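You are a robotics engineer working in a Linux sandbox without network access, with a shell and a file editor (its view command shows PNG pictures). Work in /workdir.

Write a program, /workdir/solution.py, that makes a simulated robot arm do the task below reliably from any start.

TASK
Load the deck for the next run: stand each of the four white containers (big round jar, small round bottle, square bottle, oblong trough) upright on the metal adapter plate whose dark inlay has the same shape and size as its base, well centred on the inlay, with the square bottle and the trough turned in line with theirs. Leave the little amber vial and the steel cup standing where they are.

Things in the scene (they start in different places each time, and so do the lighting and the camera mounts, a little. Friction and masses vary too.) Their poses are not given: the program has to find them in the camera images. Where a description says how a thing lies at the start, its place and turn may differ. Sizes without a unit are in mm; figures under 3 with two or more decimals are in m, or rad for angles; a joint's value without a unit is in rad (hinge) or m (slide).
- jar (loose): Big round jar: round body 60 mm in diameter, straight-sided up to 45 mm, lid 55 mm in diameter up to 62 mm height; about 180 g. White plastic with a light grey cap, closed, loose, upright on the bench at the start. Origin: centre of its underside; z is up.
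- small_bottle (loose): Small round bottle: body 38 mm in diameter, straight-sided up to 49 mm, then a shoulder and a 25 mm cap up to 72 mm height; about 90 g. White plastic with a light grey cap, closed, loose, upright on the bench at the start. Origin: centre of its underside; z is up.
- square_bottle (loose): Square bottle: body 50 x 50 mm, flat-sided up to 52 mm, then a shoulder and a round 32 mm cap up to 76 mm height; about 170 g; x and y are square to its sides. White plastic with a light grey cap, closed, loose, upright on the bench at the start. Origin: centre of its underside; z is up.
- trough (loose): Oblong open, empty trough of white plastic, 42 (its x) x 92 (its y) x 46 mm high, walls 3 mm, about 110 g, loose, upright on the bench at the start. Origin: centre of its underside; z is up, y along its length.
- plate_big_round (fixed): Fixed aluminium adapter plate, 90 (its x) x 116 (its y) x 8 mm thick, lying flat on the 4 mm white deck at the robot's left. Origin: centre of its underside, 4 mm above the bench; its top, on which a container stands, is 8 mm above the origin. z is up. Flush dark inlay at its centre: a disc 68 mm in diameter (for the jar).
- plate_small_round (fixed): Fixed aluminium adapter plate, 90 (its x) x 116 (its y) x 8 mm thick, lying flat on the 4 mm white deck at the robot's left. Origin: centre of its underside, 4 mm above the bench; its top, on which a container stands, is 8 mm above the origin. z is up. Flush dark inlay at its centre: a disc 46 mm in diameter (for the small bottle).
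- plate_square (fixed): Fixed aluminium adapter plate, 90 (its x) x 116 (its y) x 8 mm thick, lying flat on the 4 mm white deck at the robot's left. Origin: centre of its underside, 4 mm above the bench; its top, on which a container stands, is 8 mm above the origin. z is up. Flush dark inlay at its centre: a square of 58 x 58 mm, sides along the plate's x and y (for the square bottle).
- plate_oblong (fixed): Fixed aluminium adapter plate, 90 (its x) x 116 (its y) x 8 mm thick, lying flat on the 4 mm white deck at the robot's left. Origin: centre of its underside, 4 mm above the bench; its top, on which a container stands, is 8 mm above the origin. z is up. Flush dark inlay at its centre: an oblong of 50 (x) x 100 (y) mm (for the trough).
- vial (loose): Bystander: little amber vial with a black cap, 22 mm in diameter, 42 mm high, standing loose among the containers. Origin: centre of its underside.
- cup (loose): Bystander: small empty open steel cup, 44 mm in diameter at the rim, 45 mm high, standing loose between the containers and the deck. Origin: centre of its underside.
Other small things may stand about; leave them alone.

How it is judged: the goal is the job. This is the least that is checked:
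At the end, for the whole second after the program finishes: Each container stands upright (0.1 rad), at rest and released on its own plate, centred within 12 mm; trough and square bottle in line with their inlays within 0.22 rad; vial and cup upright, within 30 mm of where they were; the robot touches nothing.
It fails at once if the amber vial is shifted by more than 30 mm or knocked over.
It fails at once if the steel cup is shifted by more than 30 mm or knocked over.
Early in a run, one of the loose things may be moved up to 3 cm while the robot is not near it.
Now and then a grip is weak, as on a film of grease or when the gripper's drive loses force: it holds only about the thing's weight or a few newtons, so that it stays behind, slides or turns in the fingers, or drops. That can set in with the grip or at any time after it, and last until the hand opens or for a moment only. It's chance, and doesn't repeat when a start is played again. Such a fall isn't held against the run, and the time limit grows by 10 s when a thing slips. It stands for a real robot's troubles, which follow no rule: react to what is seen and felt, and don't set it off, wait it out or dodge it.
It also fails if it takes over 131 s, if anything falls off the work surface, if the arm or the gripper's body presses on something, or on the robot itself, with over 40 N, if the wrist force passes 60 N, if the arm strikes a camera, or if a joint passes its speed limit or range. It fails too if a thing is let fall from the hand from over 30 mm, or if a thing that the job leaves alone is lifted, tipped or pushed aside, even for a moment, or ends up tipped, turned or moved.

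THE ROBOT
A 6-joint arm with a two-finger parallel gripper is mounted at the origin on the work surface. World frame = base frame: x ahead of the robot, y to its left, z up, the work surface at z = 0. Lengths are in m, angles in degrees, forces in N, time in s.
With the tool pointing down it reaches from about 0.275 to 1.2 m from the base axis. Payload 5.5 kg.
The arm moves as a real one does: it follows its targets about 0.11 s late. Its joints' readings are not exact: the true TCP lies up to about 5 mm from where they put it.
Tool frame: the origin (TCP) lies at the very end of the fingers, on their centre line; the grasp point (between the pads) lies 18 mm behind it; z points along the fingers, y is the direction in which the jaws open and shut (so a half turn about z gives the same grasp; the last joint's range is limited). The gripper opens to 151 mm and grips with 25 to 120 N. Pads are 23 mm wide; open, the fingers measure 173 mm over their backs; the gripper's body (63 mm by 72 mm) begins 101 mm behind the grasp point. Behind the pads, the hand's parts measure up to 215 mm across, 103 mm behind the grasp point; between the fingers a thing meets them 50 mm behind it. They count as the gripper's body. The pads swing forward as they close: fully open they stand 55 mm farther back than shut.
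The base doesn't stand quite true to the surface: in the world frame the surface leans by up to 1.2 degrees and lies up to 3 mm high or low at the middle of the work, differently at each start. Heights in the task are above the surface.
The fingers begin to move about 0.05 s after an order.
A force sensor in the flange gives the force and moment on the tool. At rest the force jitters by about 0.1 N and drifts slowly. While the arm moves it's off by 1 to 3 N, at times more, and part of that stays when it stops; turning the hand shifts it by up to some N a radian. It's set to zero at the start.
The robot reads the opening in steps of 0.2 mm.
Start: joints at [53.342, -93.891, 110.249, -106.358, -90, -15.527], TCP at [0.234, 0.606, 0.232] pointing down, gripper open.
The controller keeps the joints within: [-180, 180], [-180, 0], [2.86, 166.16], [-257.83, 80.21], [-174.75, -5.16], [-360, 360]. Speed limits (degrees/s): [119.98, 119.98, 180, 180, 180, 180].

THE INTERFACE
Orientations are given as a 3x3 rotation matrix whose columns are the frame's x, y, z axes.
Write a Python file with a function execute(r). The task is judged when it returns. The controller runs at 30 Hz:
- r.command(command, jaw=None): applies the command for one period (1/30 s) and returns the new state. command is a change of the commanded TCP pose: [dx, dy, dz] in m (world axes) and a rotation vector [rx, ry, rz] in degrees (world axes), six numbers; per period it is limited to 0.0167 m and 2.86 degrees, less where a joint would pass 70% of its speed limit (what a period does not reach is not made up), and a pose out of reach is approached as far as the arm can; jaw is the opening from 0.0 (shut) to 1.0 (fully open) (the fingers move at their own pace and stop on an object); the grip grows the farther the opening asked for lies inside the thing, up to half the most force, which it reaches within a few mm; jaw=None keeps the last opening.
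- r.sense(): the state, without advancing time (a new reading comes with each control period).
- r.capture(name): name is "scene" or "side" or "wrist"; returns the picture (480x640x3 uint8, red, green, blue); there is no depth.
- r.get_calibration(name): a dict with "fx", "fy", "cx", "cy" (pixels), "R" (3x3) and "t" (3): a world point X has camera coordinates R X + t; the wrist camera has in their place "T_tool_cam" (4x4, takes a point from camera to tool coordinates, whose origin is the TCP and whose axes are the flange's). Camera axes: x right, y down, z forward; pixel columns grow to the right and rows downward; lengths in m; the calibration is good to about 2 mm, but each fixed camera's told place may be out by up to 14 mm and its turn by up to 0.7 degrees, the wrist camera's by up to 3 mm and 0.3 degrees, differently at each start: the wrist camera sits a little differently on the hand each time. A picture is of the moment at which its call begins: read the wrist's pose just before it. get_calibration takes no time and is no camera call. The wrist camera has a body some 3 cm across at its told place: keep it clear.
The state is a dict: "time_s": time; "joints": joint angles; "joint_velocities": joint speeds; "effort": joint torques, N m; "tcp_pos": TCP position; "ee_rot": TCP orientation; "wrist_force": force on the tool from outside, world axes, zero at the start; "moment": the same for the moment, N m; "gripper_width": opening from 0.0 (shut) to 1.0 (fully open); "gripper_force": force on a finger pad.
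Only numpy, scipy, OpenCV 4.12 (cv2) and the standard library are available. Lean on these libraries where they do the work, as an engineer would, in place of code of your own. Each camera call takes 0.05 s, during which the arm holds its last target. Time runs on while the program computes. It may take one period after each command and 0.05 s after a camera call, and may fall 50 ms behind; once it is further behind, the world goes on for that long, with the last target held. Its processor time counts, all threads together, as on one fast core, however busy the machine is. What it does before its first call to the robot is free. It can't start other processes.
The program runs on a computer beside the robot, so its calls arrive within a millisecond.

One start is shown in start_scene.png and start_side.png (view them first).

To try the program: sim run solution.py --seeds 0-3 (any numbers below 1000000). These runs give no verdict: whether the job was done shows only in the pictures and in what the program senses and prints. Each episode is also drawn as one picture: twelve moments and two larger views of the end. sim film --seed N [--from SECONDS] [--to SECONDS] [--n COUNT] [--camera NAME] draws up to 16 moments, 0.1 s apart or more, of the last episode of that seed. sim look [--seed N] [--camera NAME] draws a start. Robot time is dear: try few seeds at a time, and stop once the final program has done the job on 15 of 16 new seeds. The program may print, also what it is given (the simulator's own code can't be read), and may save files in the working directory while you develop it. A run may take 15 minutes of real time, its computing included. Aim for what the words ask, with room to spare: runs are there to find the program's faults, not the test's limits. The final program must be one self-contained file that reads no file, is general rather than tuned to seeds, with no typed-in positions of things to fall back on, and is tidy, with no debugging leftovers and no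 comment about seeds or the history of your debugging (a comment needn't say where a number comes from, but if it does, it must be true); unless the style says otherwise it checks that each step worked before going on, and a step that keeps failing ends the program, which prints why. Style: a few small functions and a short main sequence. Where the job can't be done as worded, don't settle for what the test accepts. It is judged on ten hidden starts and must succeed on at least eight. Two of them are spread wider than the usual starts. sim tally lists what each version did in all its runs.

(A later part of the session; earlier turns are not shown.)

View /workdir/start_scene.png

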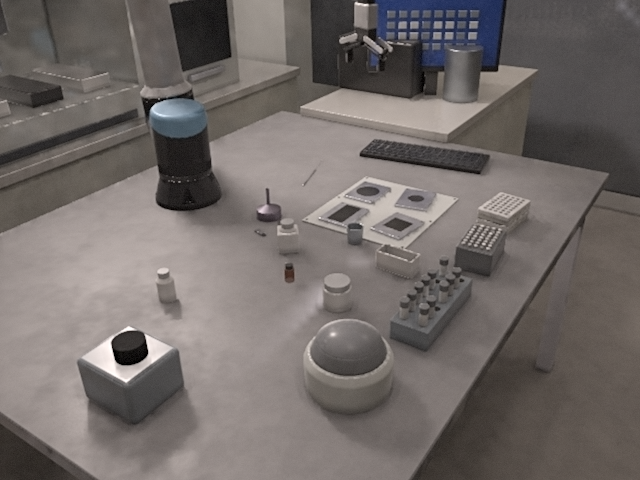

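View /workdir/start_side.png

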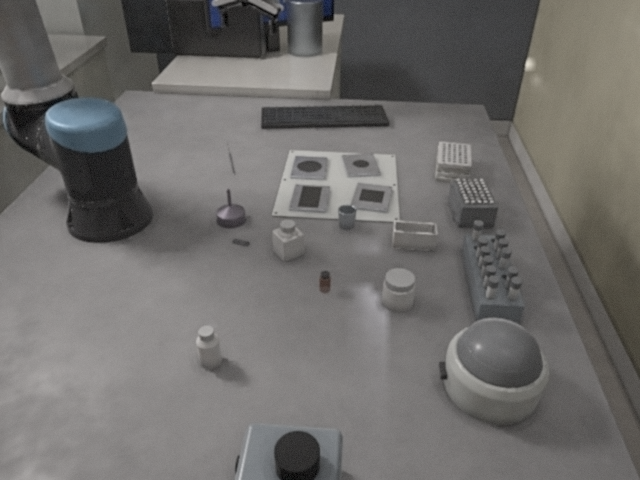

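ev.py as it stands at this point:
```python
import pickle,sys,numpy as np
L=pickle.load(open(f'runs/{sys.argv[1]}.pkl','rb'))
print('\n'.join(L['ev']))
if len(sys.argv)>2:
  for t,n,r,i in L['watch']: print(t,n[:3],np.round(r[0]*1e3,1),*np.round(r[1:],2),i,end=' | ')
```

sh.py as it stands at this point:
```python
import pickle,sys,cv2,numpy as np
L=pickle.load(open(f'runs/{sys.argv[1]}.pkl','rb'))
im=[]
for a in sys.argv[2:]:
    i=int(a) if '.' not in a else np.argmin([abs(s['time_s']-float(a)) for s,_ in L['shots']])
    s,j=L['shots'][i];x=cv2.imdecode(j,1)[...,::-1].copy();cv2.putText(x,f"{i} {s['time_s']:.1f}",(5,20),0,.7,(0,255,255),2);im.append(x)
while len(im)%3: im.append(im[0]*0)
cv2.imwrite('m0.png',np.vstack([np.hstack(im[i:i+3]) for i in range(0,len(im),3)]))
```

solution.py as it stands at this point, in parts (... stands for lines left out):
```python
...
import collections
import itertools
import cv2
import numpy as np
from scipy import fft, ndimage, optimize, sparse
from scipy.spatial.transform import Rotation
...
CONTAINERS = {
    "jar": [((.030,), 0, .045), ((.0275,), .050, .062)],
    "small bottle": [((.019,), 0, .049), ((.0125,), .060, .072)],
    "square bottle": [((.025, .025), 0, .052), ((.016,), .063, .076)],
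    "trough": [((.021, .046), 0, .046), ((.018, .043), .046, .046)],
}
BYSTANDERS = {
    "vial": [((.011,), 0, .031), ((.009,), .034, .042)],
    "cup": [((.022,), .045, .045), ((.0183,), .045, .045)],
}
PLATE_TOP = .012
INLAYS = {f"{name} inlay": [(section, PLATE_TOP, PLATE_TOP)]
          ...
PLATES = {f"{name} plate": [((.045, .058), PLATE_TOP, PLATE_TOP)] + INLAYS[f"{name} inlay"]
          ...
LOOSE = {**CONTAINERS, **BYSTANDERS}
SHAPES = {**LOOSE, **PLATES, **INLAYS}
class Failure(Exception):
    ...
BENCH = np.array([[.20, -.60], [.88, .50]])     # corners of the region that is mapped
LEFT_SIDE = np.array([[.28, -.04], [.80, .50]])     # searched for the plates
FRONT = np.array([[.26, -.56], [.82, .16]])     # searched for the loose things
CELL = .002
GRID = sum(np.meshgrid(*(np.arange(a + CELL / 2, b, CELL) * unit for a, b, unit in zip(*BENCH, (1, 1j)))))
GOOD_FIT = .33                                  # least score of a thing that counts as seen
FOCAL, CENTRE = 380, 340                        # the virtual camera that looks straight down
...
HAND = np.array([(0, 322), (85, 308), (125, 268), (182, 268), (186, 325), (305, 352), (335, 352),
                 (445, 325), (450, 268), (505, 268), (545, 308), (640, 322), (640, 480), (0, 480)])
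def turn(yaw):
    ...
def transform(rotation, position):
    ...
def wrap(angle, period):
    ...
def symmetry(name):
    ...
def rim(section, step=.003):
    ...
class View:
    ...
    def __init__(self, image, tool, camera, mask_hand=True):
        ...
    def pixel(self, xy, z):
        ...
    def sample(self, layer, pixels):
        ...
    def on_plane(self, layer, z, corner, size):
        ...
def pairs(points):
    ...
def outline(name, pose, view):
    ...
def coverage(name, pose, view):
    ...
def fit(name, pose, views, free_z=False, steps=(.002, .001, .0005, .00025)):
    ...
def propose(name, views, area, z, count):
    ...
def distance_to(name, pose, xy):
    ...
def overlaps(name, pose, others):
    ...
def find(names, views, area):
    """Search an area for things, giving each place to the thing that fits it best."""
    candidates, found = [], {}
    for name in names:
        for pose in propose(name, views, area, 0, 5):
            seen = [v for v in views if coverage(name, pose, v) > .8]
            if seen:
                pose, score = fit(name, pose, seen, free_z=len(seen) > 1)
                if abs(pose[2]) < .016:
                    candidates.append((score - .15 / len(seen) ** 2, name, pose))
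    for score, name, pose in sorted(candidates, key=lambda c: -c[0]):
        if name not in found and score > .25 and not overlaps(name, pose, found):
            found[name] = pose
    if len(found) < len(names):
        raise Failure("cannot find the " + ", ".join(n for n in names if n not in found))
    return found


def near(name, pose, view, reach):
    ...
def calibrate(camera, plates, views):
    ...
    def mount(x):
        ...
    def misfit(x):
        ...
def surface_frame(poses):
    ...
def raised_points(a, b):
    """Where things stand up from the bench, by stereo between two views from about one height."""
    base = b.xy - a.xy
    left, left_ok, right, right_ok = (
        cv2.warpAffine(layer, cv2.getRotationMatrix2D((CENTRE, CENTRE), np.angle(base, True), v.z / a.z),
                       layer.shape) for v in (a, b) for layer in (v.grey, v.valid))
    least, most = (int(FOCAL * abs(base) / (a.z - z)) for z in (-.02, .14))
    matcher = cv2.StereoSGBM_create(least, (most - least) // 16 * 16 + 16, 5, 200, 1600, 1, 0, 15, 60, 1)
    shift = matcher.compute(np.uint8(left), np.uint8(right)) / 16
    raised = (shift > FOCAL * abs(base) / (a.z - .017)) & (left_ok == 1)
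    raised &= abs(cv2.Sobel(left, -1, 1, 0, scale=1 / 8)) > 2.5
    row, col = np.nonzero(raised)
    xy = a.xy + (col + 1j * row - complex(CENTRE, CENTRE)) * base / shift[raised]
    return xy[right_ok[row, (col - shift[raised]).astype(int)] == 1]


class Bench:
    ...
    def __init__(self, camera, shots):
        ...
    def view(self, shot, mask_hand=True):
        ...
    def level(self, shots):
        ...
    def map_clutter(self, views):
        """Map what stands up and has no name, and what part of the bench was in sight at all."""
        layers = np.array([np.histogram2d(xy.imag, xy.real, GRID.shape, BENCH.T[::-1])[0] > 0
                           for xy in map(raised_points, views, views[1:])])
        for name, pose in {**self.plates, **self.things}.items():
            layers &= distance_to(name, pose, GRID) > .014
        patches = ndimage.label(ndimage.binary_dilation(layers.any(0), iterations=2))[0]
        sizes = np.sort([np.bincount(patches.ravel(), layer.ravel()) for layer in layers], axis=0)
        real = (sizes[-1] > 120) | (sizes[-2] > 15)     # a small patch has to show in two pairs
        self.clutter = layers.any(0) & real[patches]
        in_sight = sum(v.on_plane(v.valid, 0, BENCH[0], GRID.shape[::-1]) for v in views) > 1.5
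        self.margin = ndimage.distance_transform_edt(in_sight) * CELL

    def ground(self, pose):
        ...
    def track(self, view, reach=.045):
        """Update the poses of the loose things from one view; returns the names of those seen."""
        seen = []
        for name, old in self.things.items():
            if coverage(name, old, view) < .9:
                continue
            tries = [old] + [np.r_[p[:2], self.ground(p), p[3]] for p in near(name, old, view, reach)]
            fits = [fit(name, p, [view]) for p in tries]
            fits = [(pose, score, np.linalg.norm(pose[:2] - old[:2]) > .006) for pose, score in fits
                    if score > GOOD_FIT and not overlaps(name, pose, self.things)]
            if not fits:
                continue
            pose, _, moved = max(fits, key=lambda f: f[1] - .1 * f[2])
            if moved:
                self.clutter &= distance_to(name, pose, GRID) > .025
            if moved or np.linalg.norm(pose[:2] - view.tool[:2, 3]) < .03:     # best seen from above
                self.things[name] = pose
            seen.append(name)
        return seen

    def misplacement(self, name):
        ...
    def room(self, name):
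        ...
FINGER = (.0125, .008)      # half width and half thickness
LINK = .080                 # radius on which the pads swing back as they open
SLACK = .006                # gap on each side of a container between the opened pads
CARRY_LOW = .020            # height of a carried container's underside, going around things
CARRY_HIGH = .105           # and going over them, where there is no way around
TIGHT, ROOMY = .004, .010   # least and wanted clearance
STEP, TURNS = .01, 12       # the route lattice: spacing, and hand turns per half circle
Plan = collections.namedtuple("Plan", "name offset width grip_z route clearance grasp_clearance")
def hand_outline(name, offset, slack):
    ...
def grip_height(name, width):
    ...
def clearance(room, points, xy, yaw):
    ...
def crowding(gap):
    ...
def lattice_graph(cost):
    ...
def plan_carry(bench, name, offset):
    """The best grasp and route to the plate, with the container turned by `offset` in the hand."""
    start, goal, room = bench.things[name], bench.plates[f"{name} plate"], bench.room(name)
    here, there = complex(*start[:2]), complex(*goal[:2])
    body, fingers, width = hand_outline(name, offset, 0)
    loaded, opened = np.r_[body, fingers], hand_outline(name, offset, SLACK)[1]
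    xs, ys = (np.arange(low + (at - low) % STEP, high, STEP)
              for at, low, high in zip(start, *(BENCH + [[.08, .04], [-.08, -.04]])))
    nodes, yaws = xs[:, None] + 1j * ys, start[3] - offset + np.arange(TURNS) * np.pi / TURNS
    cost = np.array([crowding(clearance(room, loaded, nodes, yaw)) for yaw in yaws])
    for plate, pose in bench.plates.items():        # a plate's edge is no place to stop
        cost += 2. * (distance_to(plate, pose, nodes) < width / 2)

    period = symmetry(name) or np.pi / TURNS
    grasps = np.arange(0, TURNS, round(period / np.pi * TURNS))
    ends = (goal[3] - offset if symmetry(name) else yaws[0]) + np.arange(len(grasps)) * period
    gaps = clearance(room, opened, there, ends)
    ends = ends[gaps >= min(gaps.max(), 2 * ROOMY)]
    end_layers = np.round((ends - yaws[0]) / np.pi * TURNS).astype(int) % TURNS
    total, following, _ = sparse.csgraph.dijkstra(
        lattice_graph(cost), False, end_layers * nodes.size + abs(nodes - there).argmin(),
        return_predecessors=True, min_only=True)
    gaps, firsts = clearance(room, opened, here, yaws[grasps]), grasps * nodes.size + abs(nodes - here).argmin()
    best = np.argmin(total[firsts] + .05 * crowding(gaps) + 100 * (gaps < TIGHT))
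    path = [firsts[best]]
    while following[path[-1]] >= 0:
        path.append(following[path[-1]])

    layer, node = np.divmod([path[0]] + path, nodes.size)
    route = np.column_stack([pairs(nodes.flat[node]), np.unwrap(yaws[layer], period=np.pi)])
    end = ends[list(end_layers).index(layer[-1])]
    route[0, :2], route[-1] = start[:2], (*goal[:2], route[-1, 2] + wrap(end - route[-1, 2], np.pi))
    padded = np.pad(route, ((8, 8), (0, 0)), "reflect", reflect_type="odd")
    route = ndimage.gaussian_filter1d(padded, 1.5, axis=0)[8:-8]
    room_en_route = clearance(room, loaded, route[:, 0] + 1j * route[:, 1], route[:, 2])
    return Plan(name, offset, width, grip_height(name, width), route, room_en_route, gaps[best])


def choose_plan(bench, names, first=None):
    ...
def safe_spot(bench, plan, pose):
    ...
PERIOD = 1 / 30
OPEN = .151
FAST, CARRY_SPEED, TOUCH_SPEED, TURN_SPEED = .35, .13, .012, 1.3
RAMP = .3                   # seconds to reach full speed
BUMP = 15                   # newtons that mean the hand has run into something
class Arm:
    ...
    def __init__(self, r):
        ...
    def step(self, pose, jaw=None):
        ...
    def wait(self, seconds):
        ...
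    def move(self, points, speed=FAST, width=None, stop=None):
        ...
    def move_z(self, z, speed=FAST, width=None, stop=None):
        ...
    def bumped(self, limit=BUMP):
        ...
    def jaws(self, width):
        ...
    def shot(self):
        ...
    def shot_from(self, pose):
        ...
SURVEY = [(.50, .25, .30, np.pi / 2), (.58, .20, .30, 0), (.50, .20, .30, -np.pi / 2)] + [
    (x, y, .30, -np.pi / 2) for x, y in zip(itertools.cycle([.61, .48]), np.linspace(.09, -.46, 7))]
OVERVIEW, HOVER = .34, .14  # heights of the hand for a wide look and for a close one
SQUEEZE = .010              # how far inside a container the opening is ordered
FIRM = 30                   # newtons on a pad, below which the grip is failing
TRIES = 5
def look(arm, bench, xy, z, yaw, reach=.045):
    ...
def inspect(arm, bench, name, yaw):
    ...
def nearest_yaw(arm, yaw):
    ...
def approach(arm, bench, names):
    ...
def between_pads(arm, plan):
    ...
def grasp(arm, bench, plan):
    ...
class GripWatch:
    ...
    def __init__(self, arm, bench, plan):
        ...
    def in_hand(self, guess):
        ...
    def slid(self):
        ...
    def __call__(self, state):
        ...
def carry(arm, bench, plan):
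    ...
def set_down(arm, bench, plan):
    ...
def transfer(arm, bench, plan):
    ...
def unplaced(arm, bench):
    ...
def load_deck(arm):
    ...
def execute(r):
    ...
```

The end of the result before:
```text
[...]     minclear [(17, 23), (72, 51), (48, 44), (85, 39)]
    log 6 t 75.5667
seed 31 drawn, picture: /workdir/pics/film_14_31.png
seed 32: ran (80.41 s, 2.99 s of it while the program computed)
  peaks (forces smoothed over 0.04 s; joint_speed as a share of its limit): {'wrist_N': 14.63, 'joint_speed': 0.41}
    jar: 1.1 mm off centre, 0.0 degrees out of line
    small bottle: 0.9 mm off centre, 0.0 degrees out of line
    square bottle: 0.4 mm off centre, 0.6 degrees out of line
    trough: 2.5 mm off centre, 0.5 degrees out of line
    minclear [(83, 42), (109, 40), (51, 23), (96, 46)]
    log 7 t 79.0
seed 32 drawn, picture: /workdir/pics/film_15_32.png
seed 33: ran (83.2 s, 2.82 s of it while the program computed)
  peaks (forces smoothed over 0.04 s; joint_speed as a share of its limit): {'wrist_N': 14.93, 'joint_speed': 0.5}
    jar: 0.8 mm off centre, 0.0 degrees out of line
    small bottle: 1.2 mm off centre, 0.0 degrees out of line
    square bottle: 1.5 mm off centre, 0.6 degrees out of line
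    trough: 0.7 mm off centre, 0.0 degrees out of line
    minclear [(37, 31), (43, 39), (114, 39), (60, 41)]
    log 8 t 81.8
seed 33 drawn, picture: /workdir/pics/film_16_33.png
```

```bash
cd /workdir; python3 ev.py 5; cat > pl.py <<'E'
import pickle,sys
from solution import *
out=[]
for f in sys.argv[1:]:
  L=pickle.load(open(f'runs/{f}.pkl','rb'))
  for p,things,cl,plates in L['plans'][1::2][:5]:
    p=Plan(*p);im=np.zeros(GRID.shape+(3,),np.uint8)
    for n,q in plates.items(): im[distance_to(n,q,GRID)<0]=80
    for n,q in things.items(): im[distance_to(n,q,GRID)<0]=200
    im[np.unpackbits(cl)[:GRID.size].reshape(GRID.shape)>0]=(0,0,255)
    pts=np.concatenate(hand_outline(p.name,p.offset,0)[:2])
    for x,y,a in p.route[::6]:
        for c in (pairs(x+1j*y+pts*np.exp(1j*a))-BENCH[0])/CELL: im[int(c[1]),int(c[0])]=(255,255,0)
    cv2.polylines(im,[np.int32((p.route[:,:2]-BENCH[0])/CELL)],False,(0,255,0))
    im[:,-1]=255;out.append(im)
cv2.imwrite('m.png',np.hstack(out))
E
python3 pl.py 5; cat runs/../dbg.py >/dev/null; for i in 6 7 8; do python3 ev.py $i | grep -E 'LOST .'; done
```

View /workdir/m.png

```text
12.5 track cup[513.   16.2]0.80 LOST
12.5 track cup[513.   16.2]0.72 tro[627.3 -52. ]0.66 via[ 524.7 -182.2]0.70 LOST
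12.5 track LOST
12.5 track cup[513.   16.2]0.73 tro[627.3 -52. ]0.64 LOST
12.5 track cup[513.   16.2]0.69 tro[627.3 -52. ]0.65 jar[415.8 -90.3]0.61 via[ 524.7 -182.2]0.60 LOST
12.5 track sma[ 608.3 -190. ]0.66 cup[513.   16.2]0.60 tro[627.3 -52. ]0.64 jar[415.8 -90.3]0.65 via[ 524.7 -182.2]0.66 LOST
12.5 track sma[ 608.3 -190. ]0.64 cup[513.   16.2]0.59 tro[627.3 -52. ]0.63 jar[415.8 -90.3]0.69 via[ 524.7 -182.2]0.62 squ[ 499.  -300.2]0.60 LOST
12.5 track sma[ 608.3 -190. ]0.67 tro[627.3 -52. ]0.62 via[ 524.7 -182.2]0.60 squ[ 499.  -300.2]0.60 LOST
12.5 track sma[ 608.3 -190. ]0.67 via[ 524.7 -182.2]0.57 squ[ 499.  -300.2]0.59 LOST
12.5 track squ[ 499.  -300.2]0.58 LOST
16.1 track sma[ 608.3 -190. ]0.59 cup[513.   16.2]0.58 tro[627.3 -52. ]0.60 jar[415.8 -90.3]0.64 via[ 524.7 -182.2]0.58 squ[ 499.  -300.2]0.54 LOST
16.1 plan square bottle True 62 27 102
17.8 track sma[ 608.3 -190. ]0.66 via[ 524.7 -182.2]0.60 squ[ 498.  -299.2]0.61 LOST
17.8 plan square bottle True 61 26 102
20.6 grasp True 48.7 63.472981452941895
32.8 carry True
34.3 down None 12.2
36.1 track squ[480.  301.8]0.56 LOST
37.9 track sma[ 608.3 -190. ]0.56 cup[513.   16.2]0.65 tro[627.3 -52. ]0.64 jar[415.8 -90.3]0.64 via[ 524.7 -182.2]0.62 LOST
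37.9 plan jar True 79 38 77
39.3 track cup[513.   16.2]0.48 jar[414.8 -90.5]0.63 via[ 524.7 -182.2]0.63 LOST
39.3 plan jar True 80 37 77
42.1 grasp True 58.0 63.319673720416176
51.6 carry True
53.1 down None 11.8
54.9 track jar[606.7 287.2]0.54 LOST
56.7 track sma[ 608.3 -190. ]0.67 cup[513.   16.2]0.61 tro[627.3 -52. ]0.60 via[ 524.7 -182.2]0.66 LOST
56.7 plan small bottle True 45 42 41
58.6 track sma[ 608.8 -188.3]0.65 cup[513.   16.2]0.56 via[ 524.7 -182.2]0.34 LOST
58.6 plan small bottle True 47 42 40
61.5 grasp True 35.6 61.22085068302202
67.2 carry True
68.6 down None 12.2
70.5 track sma[462.4 146.3]0.54 cup[513.   16.2]0.61 LOST
71.9 track sma[462.4 146.3]0.60 cup[513.   16.2]0.69 tro[627.3 -52. ]0.61 via[ 524.7 -182.2]0.59 LOST
71.9 plan trough True 17 -1 43
74.2 track tro[625.9 -50.3]0.72 via[ 524.7 -182.2]0.65 LOST
74.2 plan trough True 14 -3 44
77.3 grasp True 40.3 62.89825201034546
85.0 carry True
86.5 down None 11.8
88.3 track cup[513.   16.2]0.58 tro[597.1 130.6]0.73 LOST
```

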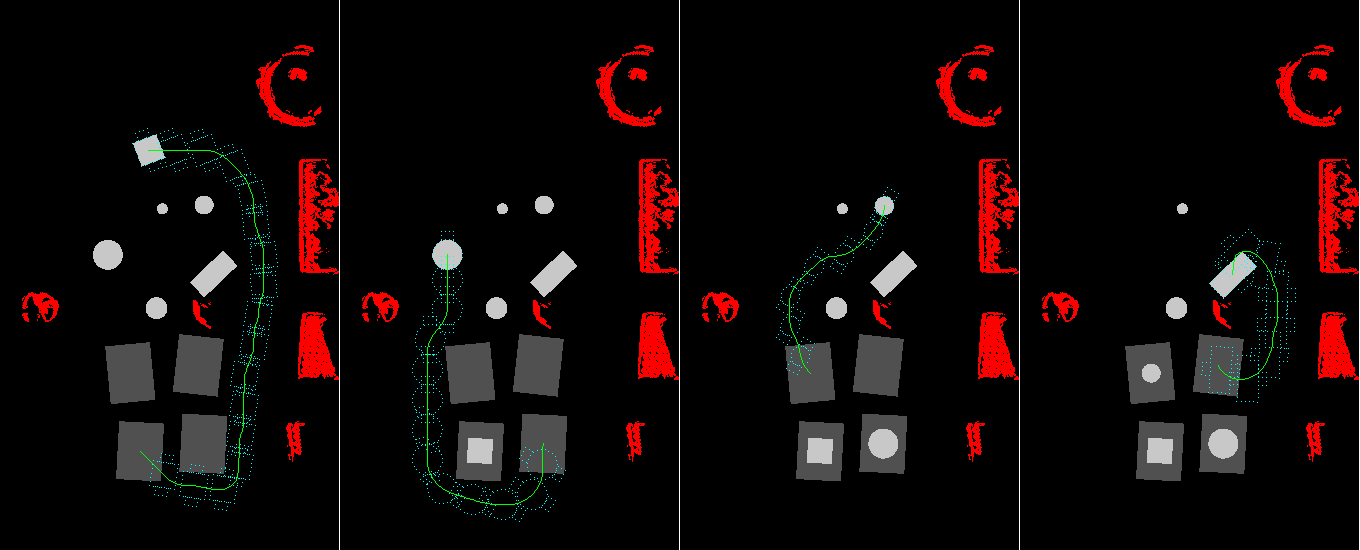

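```bash
cd /workdir; python3 sh.py 5 0 1 2 3 4 5; cat > t7.py <<'E'
import pickle,sys,time
from solution import *
d=pickle.load(open(f'runs/{sys.argv[1]}.pkl','rb'))
sh=[(cv2.imdecode(i,1),transform(s['ee_rot'],s['tcp_pos'])) for s,i in d['shots'][:len(SURVEY)]]
b=Bench(d['cal'],sh);views=[b.view(s) for s in sh];out=[]
for xy in map(raised_points,views,views[1:]):
    im=np.zeros(GRID.shape+(3,),np.uint8)
    for n,p in {**b.plates,**b.things}.items(): im[distance_to(n,p,GRID)<0]=80
    im[np.histogram2d(xy.imag, xy.real, GRID.shape, BENCH.T[::-1])[0] > 0]=(0,0,255);out.append(im)
out.append(cv2.cvtColor(np.uint8(np.clip(b.margin*4000,0,255)),cv2.COLOR_GRAY2BGR))
cv2.imwrite('m.png',np.vstack([np.hstack(out[:5]),np.hstack(out[5:])]))
E
python3 t7.py 5
```

View /workdir/m0.png

View /workdir/m.png

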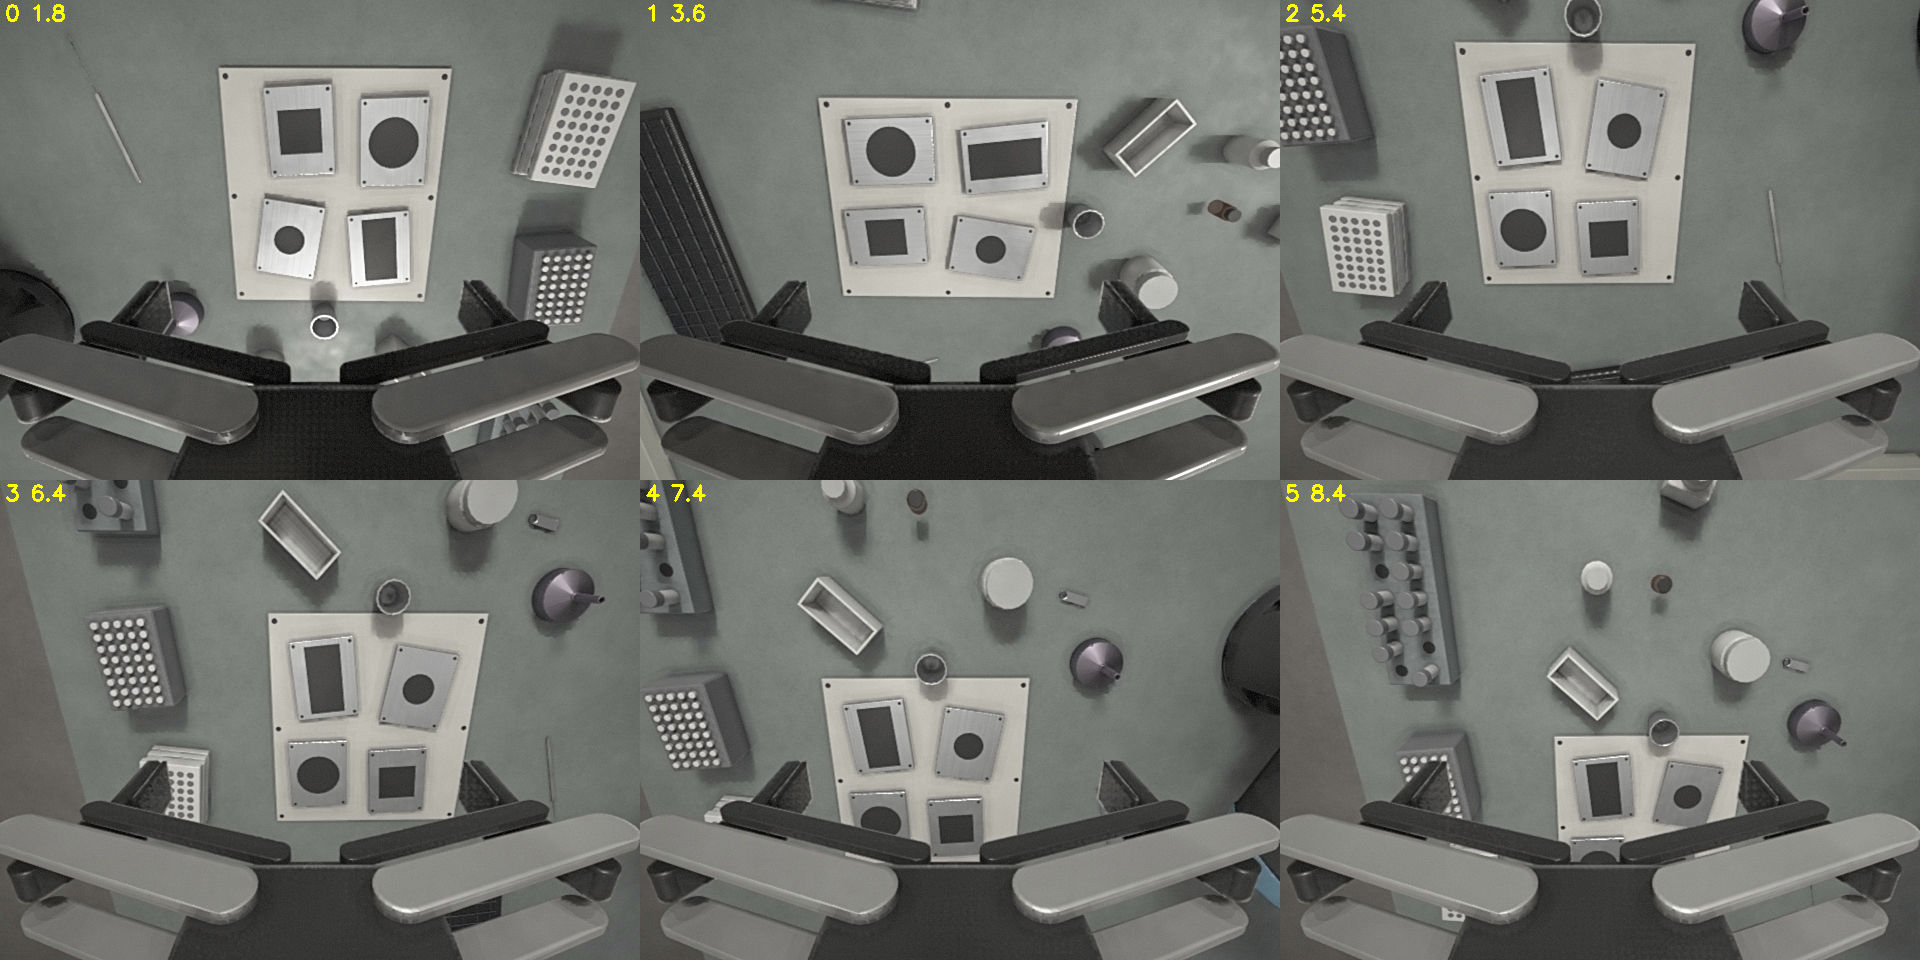

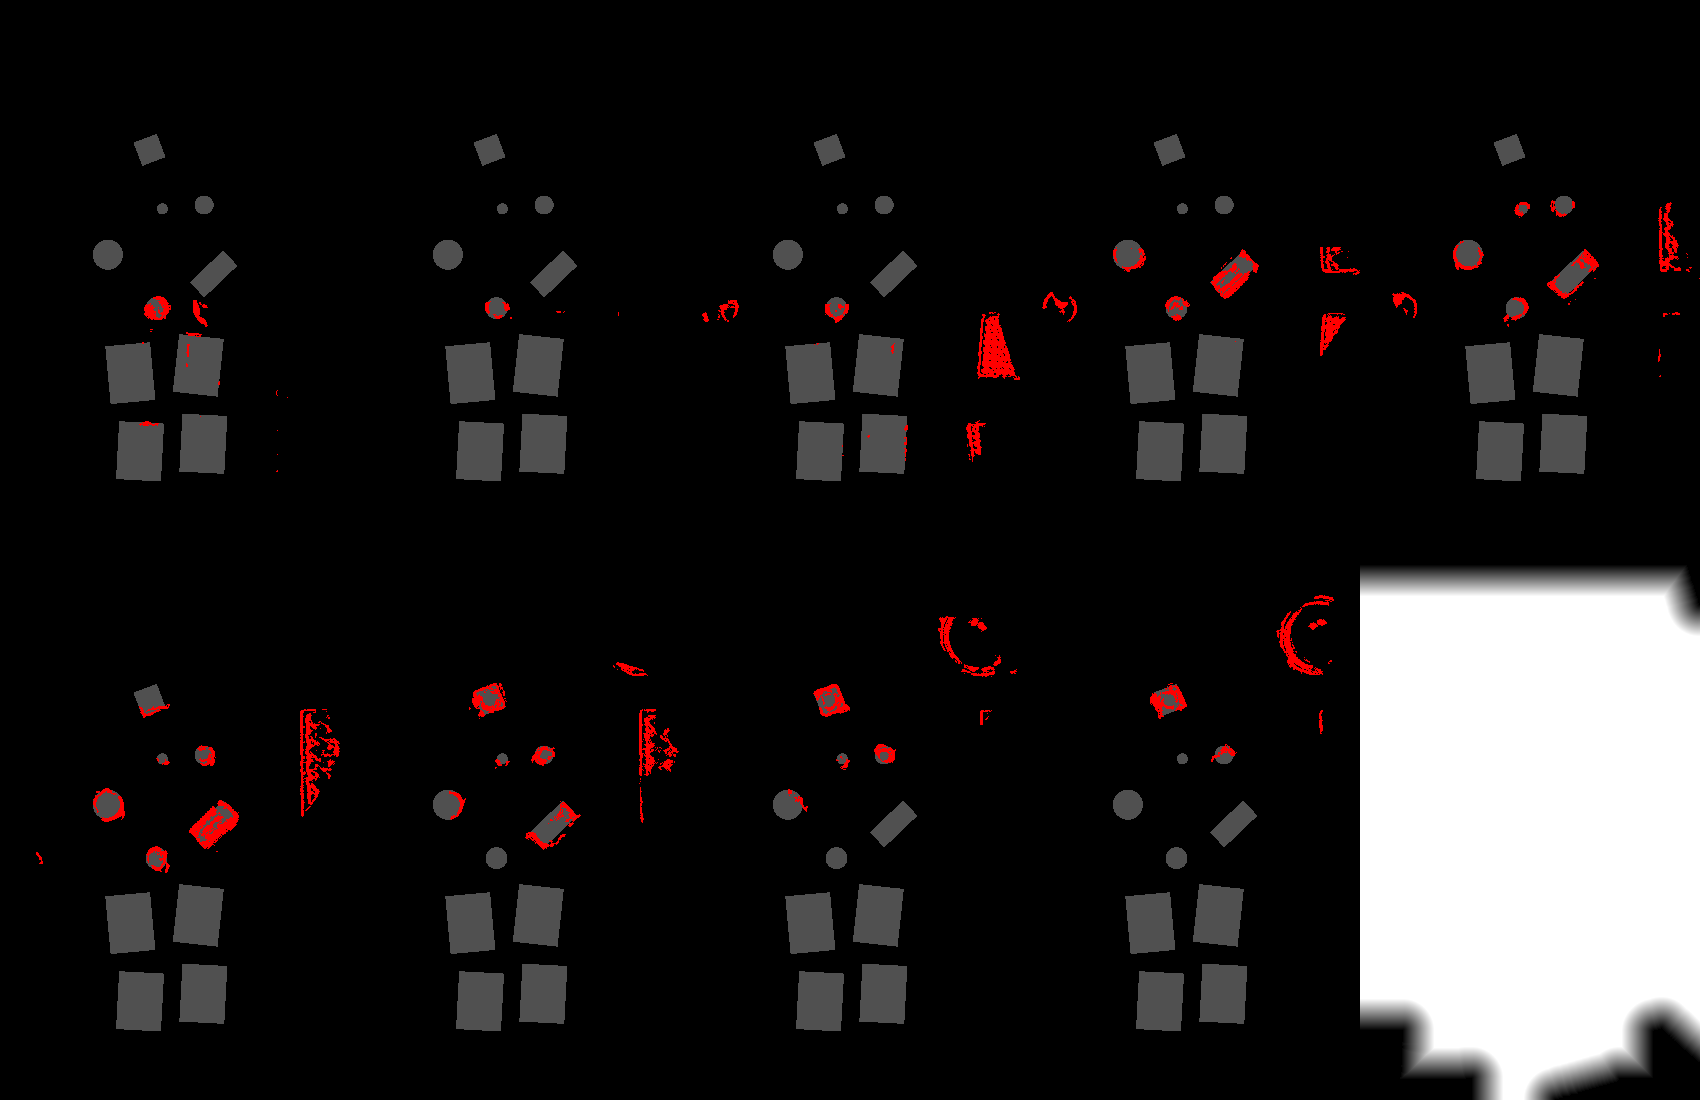

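```bash
cd /workdir; python3 - <<'E'
s=open('solution.py').read()
def rep(a,b):
    global s
    assert a in s,a
    s=s.replace(a,b)
rep("map(raised_points, views, views[1:])","map(raised_points, views[2:], views[3:])")
rep("(a.z - .017)","(a.z - .015)")
rep("cost += 2. * (","cost += .7 * (")
rep("/ .006)","/ .0055)")
rep('''        for pose in propose(name, views, area, 0, 5):
            seen = [v for v in views if coverage(name, pose, v) > .8]
            if seen:
                pose, score = fit(name, pose, seen, free_z=len(seen) > 1)
                if abs(pose[2]) < .016:
                    candidates.append((score - .15 / len(seen) ** 2, name, pose))
''','''        for pose in propose(name, views, area, 0, 7):
            seen = [v for v in views if coverage(name, pose, v) > .8]
            if not seen:
                continue
            pose, _ = fit(name, pose, seen, free_z=len(seen) > 1)
            # Only the best views count: a thing may be hidden, or be moved during the survey.
            scores = sorted(fit(name, pose, [v], steps=[.0003])[1] for v in seen)[-2:]
            if abs(pose[2]) < .016:
                candidates.append((np.mean(scores) - .15 / len(seen) ** 2, name, pose))
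''')
rep("score > .25 and","score > GOOD_FIT and")
open('solution.py','w').write(s)
E
cat > t8.py <<'E'
import pickle,sys,time
from solution import *
import solution as S
np.set_printoptions(precision=0,suppress=True,linewidth=200)
rng=np.random.default_rng(0)
for f in sys.argv[1:]:
    d=pickle.load(open(f'runs/{f}.pkl','rb'))
    n=10 if int(f)>4 else 9
    sh=[(cv2.imdecode(i,1),transform(s['ee_rot'],s['tcp_pos'])) for s,i in d['shots'][:n]]
    t=time.process_time();b=Bench(d['cal'],sh);t=time.process_time()-t
    ref=d['plans'][0][1];views=[b.view(s) for s in sh]
    print(f,round(t,1),'err',max(np.linalg.norm(ref[k][:2]-b.things[k][:2]) for k in ref).round(4))
    ref={k:v.copy() for k,v in b.things.items()}
    # margins: best score of each model anywhere else
    o=[]
    for name in LOOSE:
        tr,fa=0,(0,'')
        for p in propose(name,views[2:],FRONT,0,7):
            seen=[v for v in views[2:] if coverage(name,p,v)>.8]
            if not seen: continue
            p,_=fit(name,p,seen,len(seen)>1);sc=np.mean(sorted(fit(name,p,[v],steps=[.0003])[1] for v in seen)[-2:])-.15/len(seen)**2
            if abs(p[2])>.016: continue
            if np.linalg.norm(p[:2]-ref[name][:2])<.008: tr=max(tr,sc)
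            else: fa=max(fa,(sc,'on' if overlaps(name,p,ref) else 'FREE'))
        o.append(f'{name[:3]} {tr:.2f}/{fa[0]:.2f}{fa[1]}')
    print('  ',*o)
    for cut in (5,7):
        a=rng.uniform(0,6.3);dd=.03*np.array([np.cos(a),np.sin(a),0])
        vs=[b.view((im,transform(T[:3,:3],T[:3,3]+dd*(i>=cut)))) for i,(im,T) in enumerate(sh)]
        try:
            g=find(LOOSE,vs[2:],FRONT);print('   moved',cut,np.array([np.linalg.norm(g[k][:2]-ref[k][:2])*1e3 for k in ref]),np.array([g[k][2]*1e3 for k in ref]))
        except Failure as e: print('   ',e)
    bad=[]
    for v in views[3:]:
        for k in ref:
            b.things={k:p.copy() for k,p in ref.items()}
            a=rng.uniform(0,6.3);b.things[k]+=[.03*np.cos(a),.03*np.sin(a),0,rng.normal()*.3]
            if coverage(k,ref[k],v)<.9 or coverage(k,b.things[k],v)<.9 or overlaps(k,b.things[k],ref): continue
            b.track(v);e=max(np.linalg.norm(b.things[j][:2]-ref[j][:2]) for j in ref)
            bad.append(e>.005)
    print('   track bad',sum(bad),len(bad))
E
(python3 t8.py 0 1 2 >o1 & python3 t8.py 3 4 5 > o2 & python3 t8.py 6 7 8 >o3; wait); cat o1 o2 o3
```

```text
0 6.0 err 0.0013
   jar 0.60/0.29on sma 0.52/0.43on squ 0.55/0.23FREE tro 0.63/0.33FREE via 0.65/0.27FREE cup 0.74/0.34on
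   moved 5 [ 0. 30. 30. 30. 30. 30.] [-0.  0. -2.  0. -1. -1.]
   moved 7 [ 0.  0. 30.  0.  0.  0.] [-2. -1. -2. -0. -0.  0.]
   track bad 0 22
1 6.2 err 0.0004
   jar 0.58/0.28on sma 0.45/0.39on squ 0.59/0.22on tro 0.65/0.38FREE via 0.63/0.27on cup 0.66/0.30FREE
   moved 5 [ 0. 30. 30. 31. 30. 30.] [-2. -0. -0. -0. -0. -2.]
   moved 7 [ 0. 30. 30.  0.  0. 30.] [-2. -2. -2.  1.  0. -1.]
   track bad 0 21
2 7.0 err 0.0001
   jar 0.64/0.26on sma 0.55/0.40on squ 0.49/0.22on tro 0.67/0.50FREE via 0.63/0.25FREE cup 0.71/0.39on
   moved 5 [ 0. 30. 30. 30. 30. 30.] [ 0. -2.  1. -0.  0. -2.]
   moved 7 [ 0.  0. 29.  0. 30.  1.] [-2. -0. -1.  4. -0. -2.]
   track bad 0 21
3 5.8 err 0.0
   jar 0.56/0.33on sma 0.55/0.41on squ 0.57/0.27FREE tro 0.65/0.47FREE via 0.66/0.34on cup 0.67/0.34on
   moved 5 [ 0. 30. 30. 30. 30. 30.] [-1. -2.  0. -1. -0.  0.]
   moved 7 [0. 0. 0. 0. 1. 0.] [-1. -0.  0. -1. -2. -2.]
   track bad 0 22
4 6.3 err 0.0003
   jar 0.64/0.34on sma 0.59/0.44on squ 0.61/0.31FREE tro 0.58/0.39FREE via 0.62/0.29on cup 0.50/0.37on
    cannot find the cup
   moved 7 [ 0.  0. 31. 31.  0.  0.] [-2. -1. -3. -2.  1. -2.]
   track bad 0 22
5 7.9 err 0.0002
   jar 0.66/0.31on sma 0.66/0.44on squ 0.60/0.28FREE tro 0.64/0.24FREE via 0.63/0.32on cup 0.70/0.37on
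   moved 5 [ 0. 30. 31. 30. 31. 30.] [-1.  0. -2. -0. -1.  1.]
   moved 7 [ 0. 29.  0.  0.  0. 29.] [-2. -2. -1. -2.  4. -2.]
   track bad 0 25
6 6.2 err 0.0004
   jar 0.66/0.29on sma 0.60/0.40on squ 0.58/0.21on tro 0.66/0.45FREE via 0.66/0.36on cup 0.72/0.38on
   moved 5 [ 1. 30. 30. 30. 30. 30.] [-1. -0.  0.  0.  1.  1.]
   moved 7 [ 1.  0.  0.  0.  1. 31.] [-2.  0. -1. -0. -4. -0.]
   track bad 0 22
7 6.5 err 0.0003
   jar 0.60/0.26on sma 0.49/0.43on squ 0.51/0.22on tro 0.66/0.46FREE via 0.57/0.27on cup 0.60/0.30on
   moved 5 [30.  1. 29. 29.  0. 30.] [ 0. -0. -2.  0. -2.  0.]
   moved 7 [30.  0.  0.  0.  0. 30.] [-0. -2. -2.  2. -0. -0.]
   track bad 0 24
8 8.0 err 0.0002
   jar 0.55/0.29on sma 0.63/0.46on squ 0.60/0.35on tro 0.65/0.41FREE via 0.65/0.34on cup 0.63/0.34on
   moved 5 [31. 30.  0. 31. 30. 30.] [-0.  0. -2. -2.  0.  0.]
   moved 7 [ 0.  0.  0.  1. 31. 31.] [ 2.  0. -2. -1. -2. -1.]
   track bad 0 24
```

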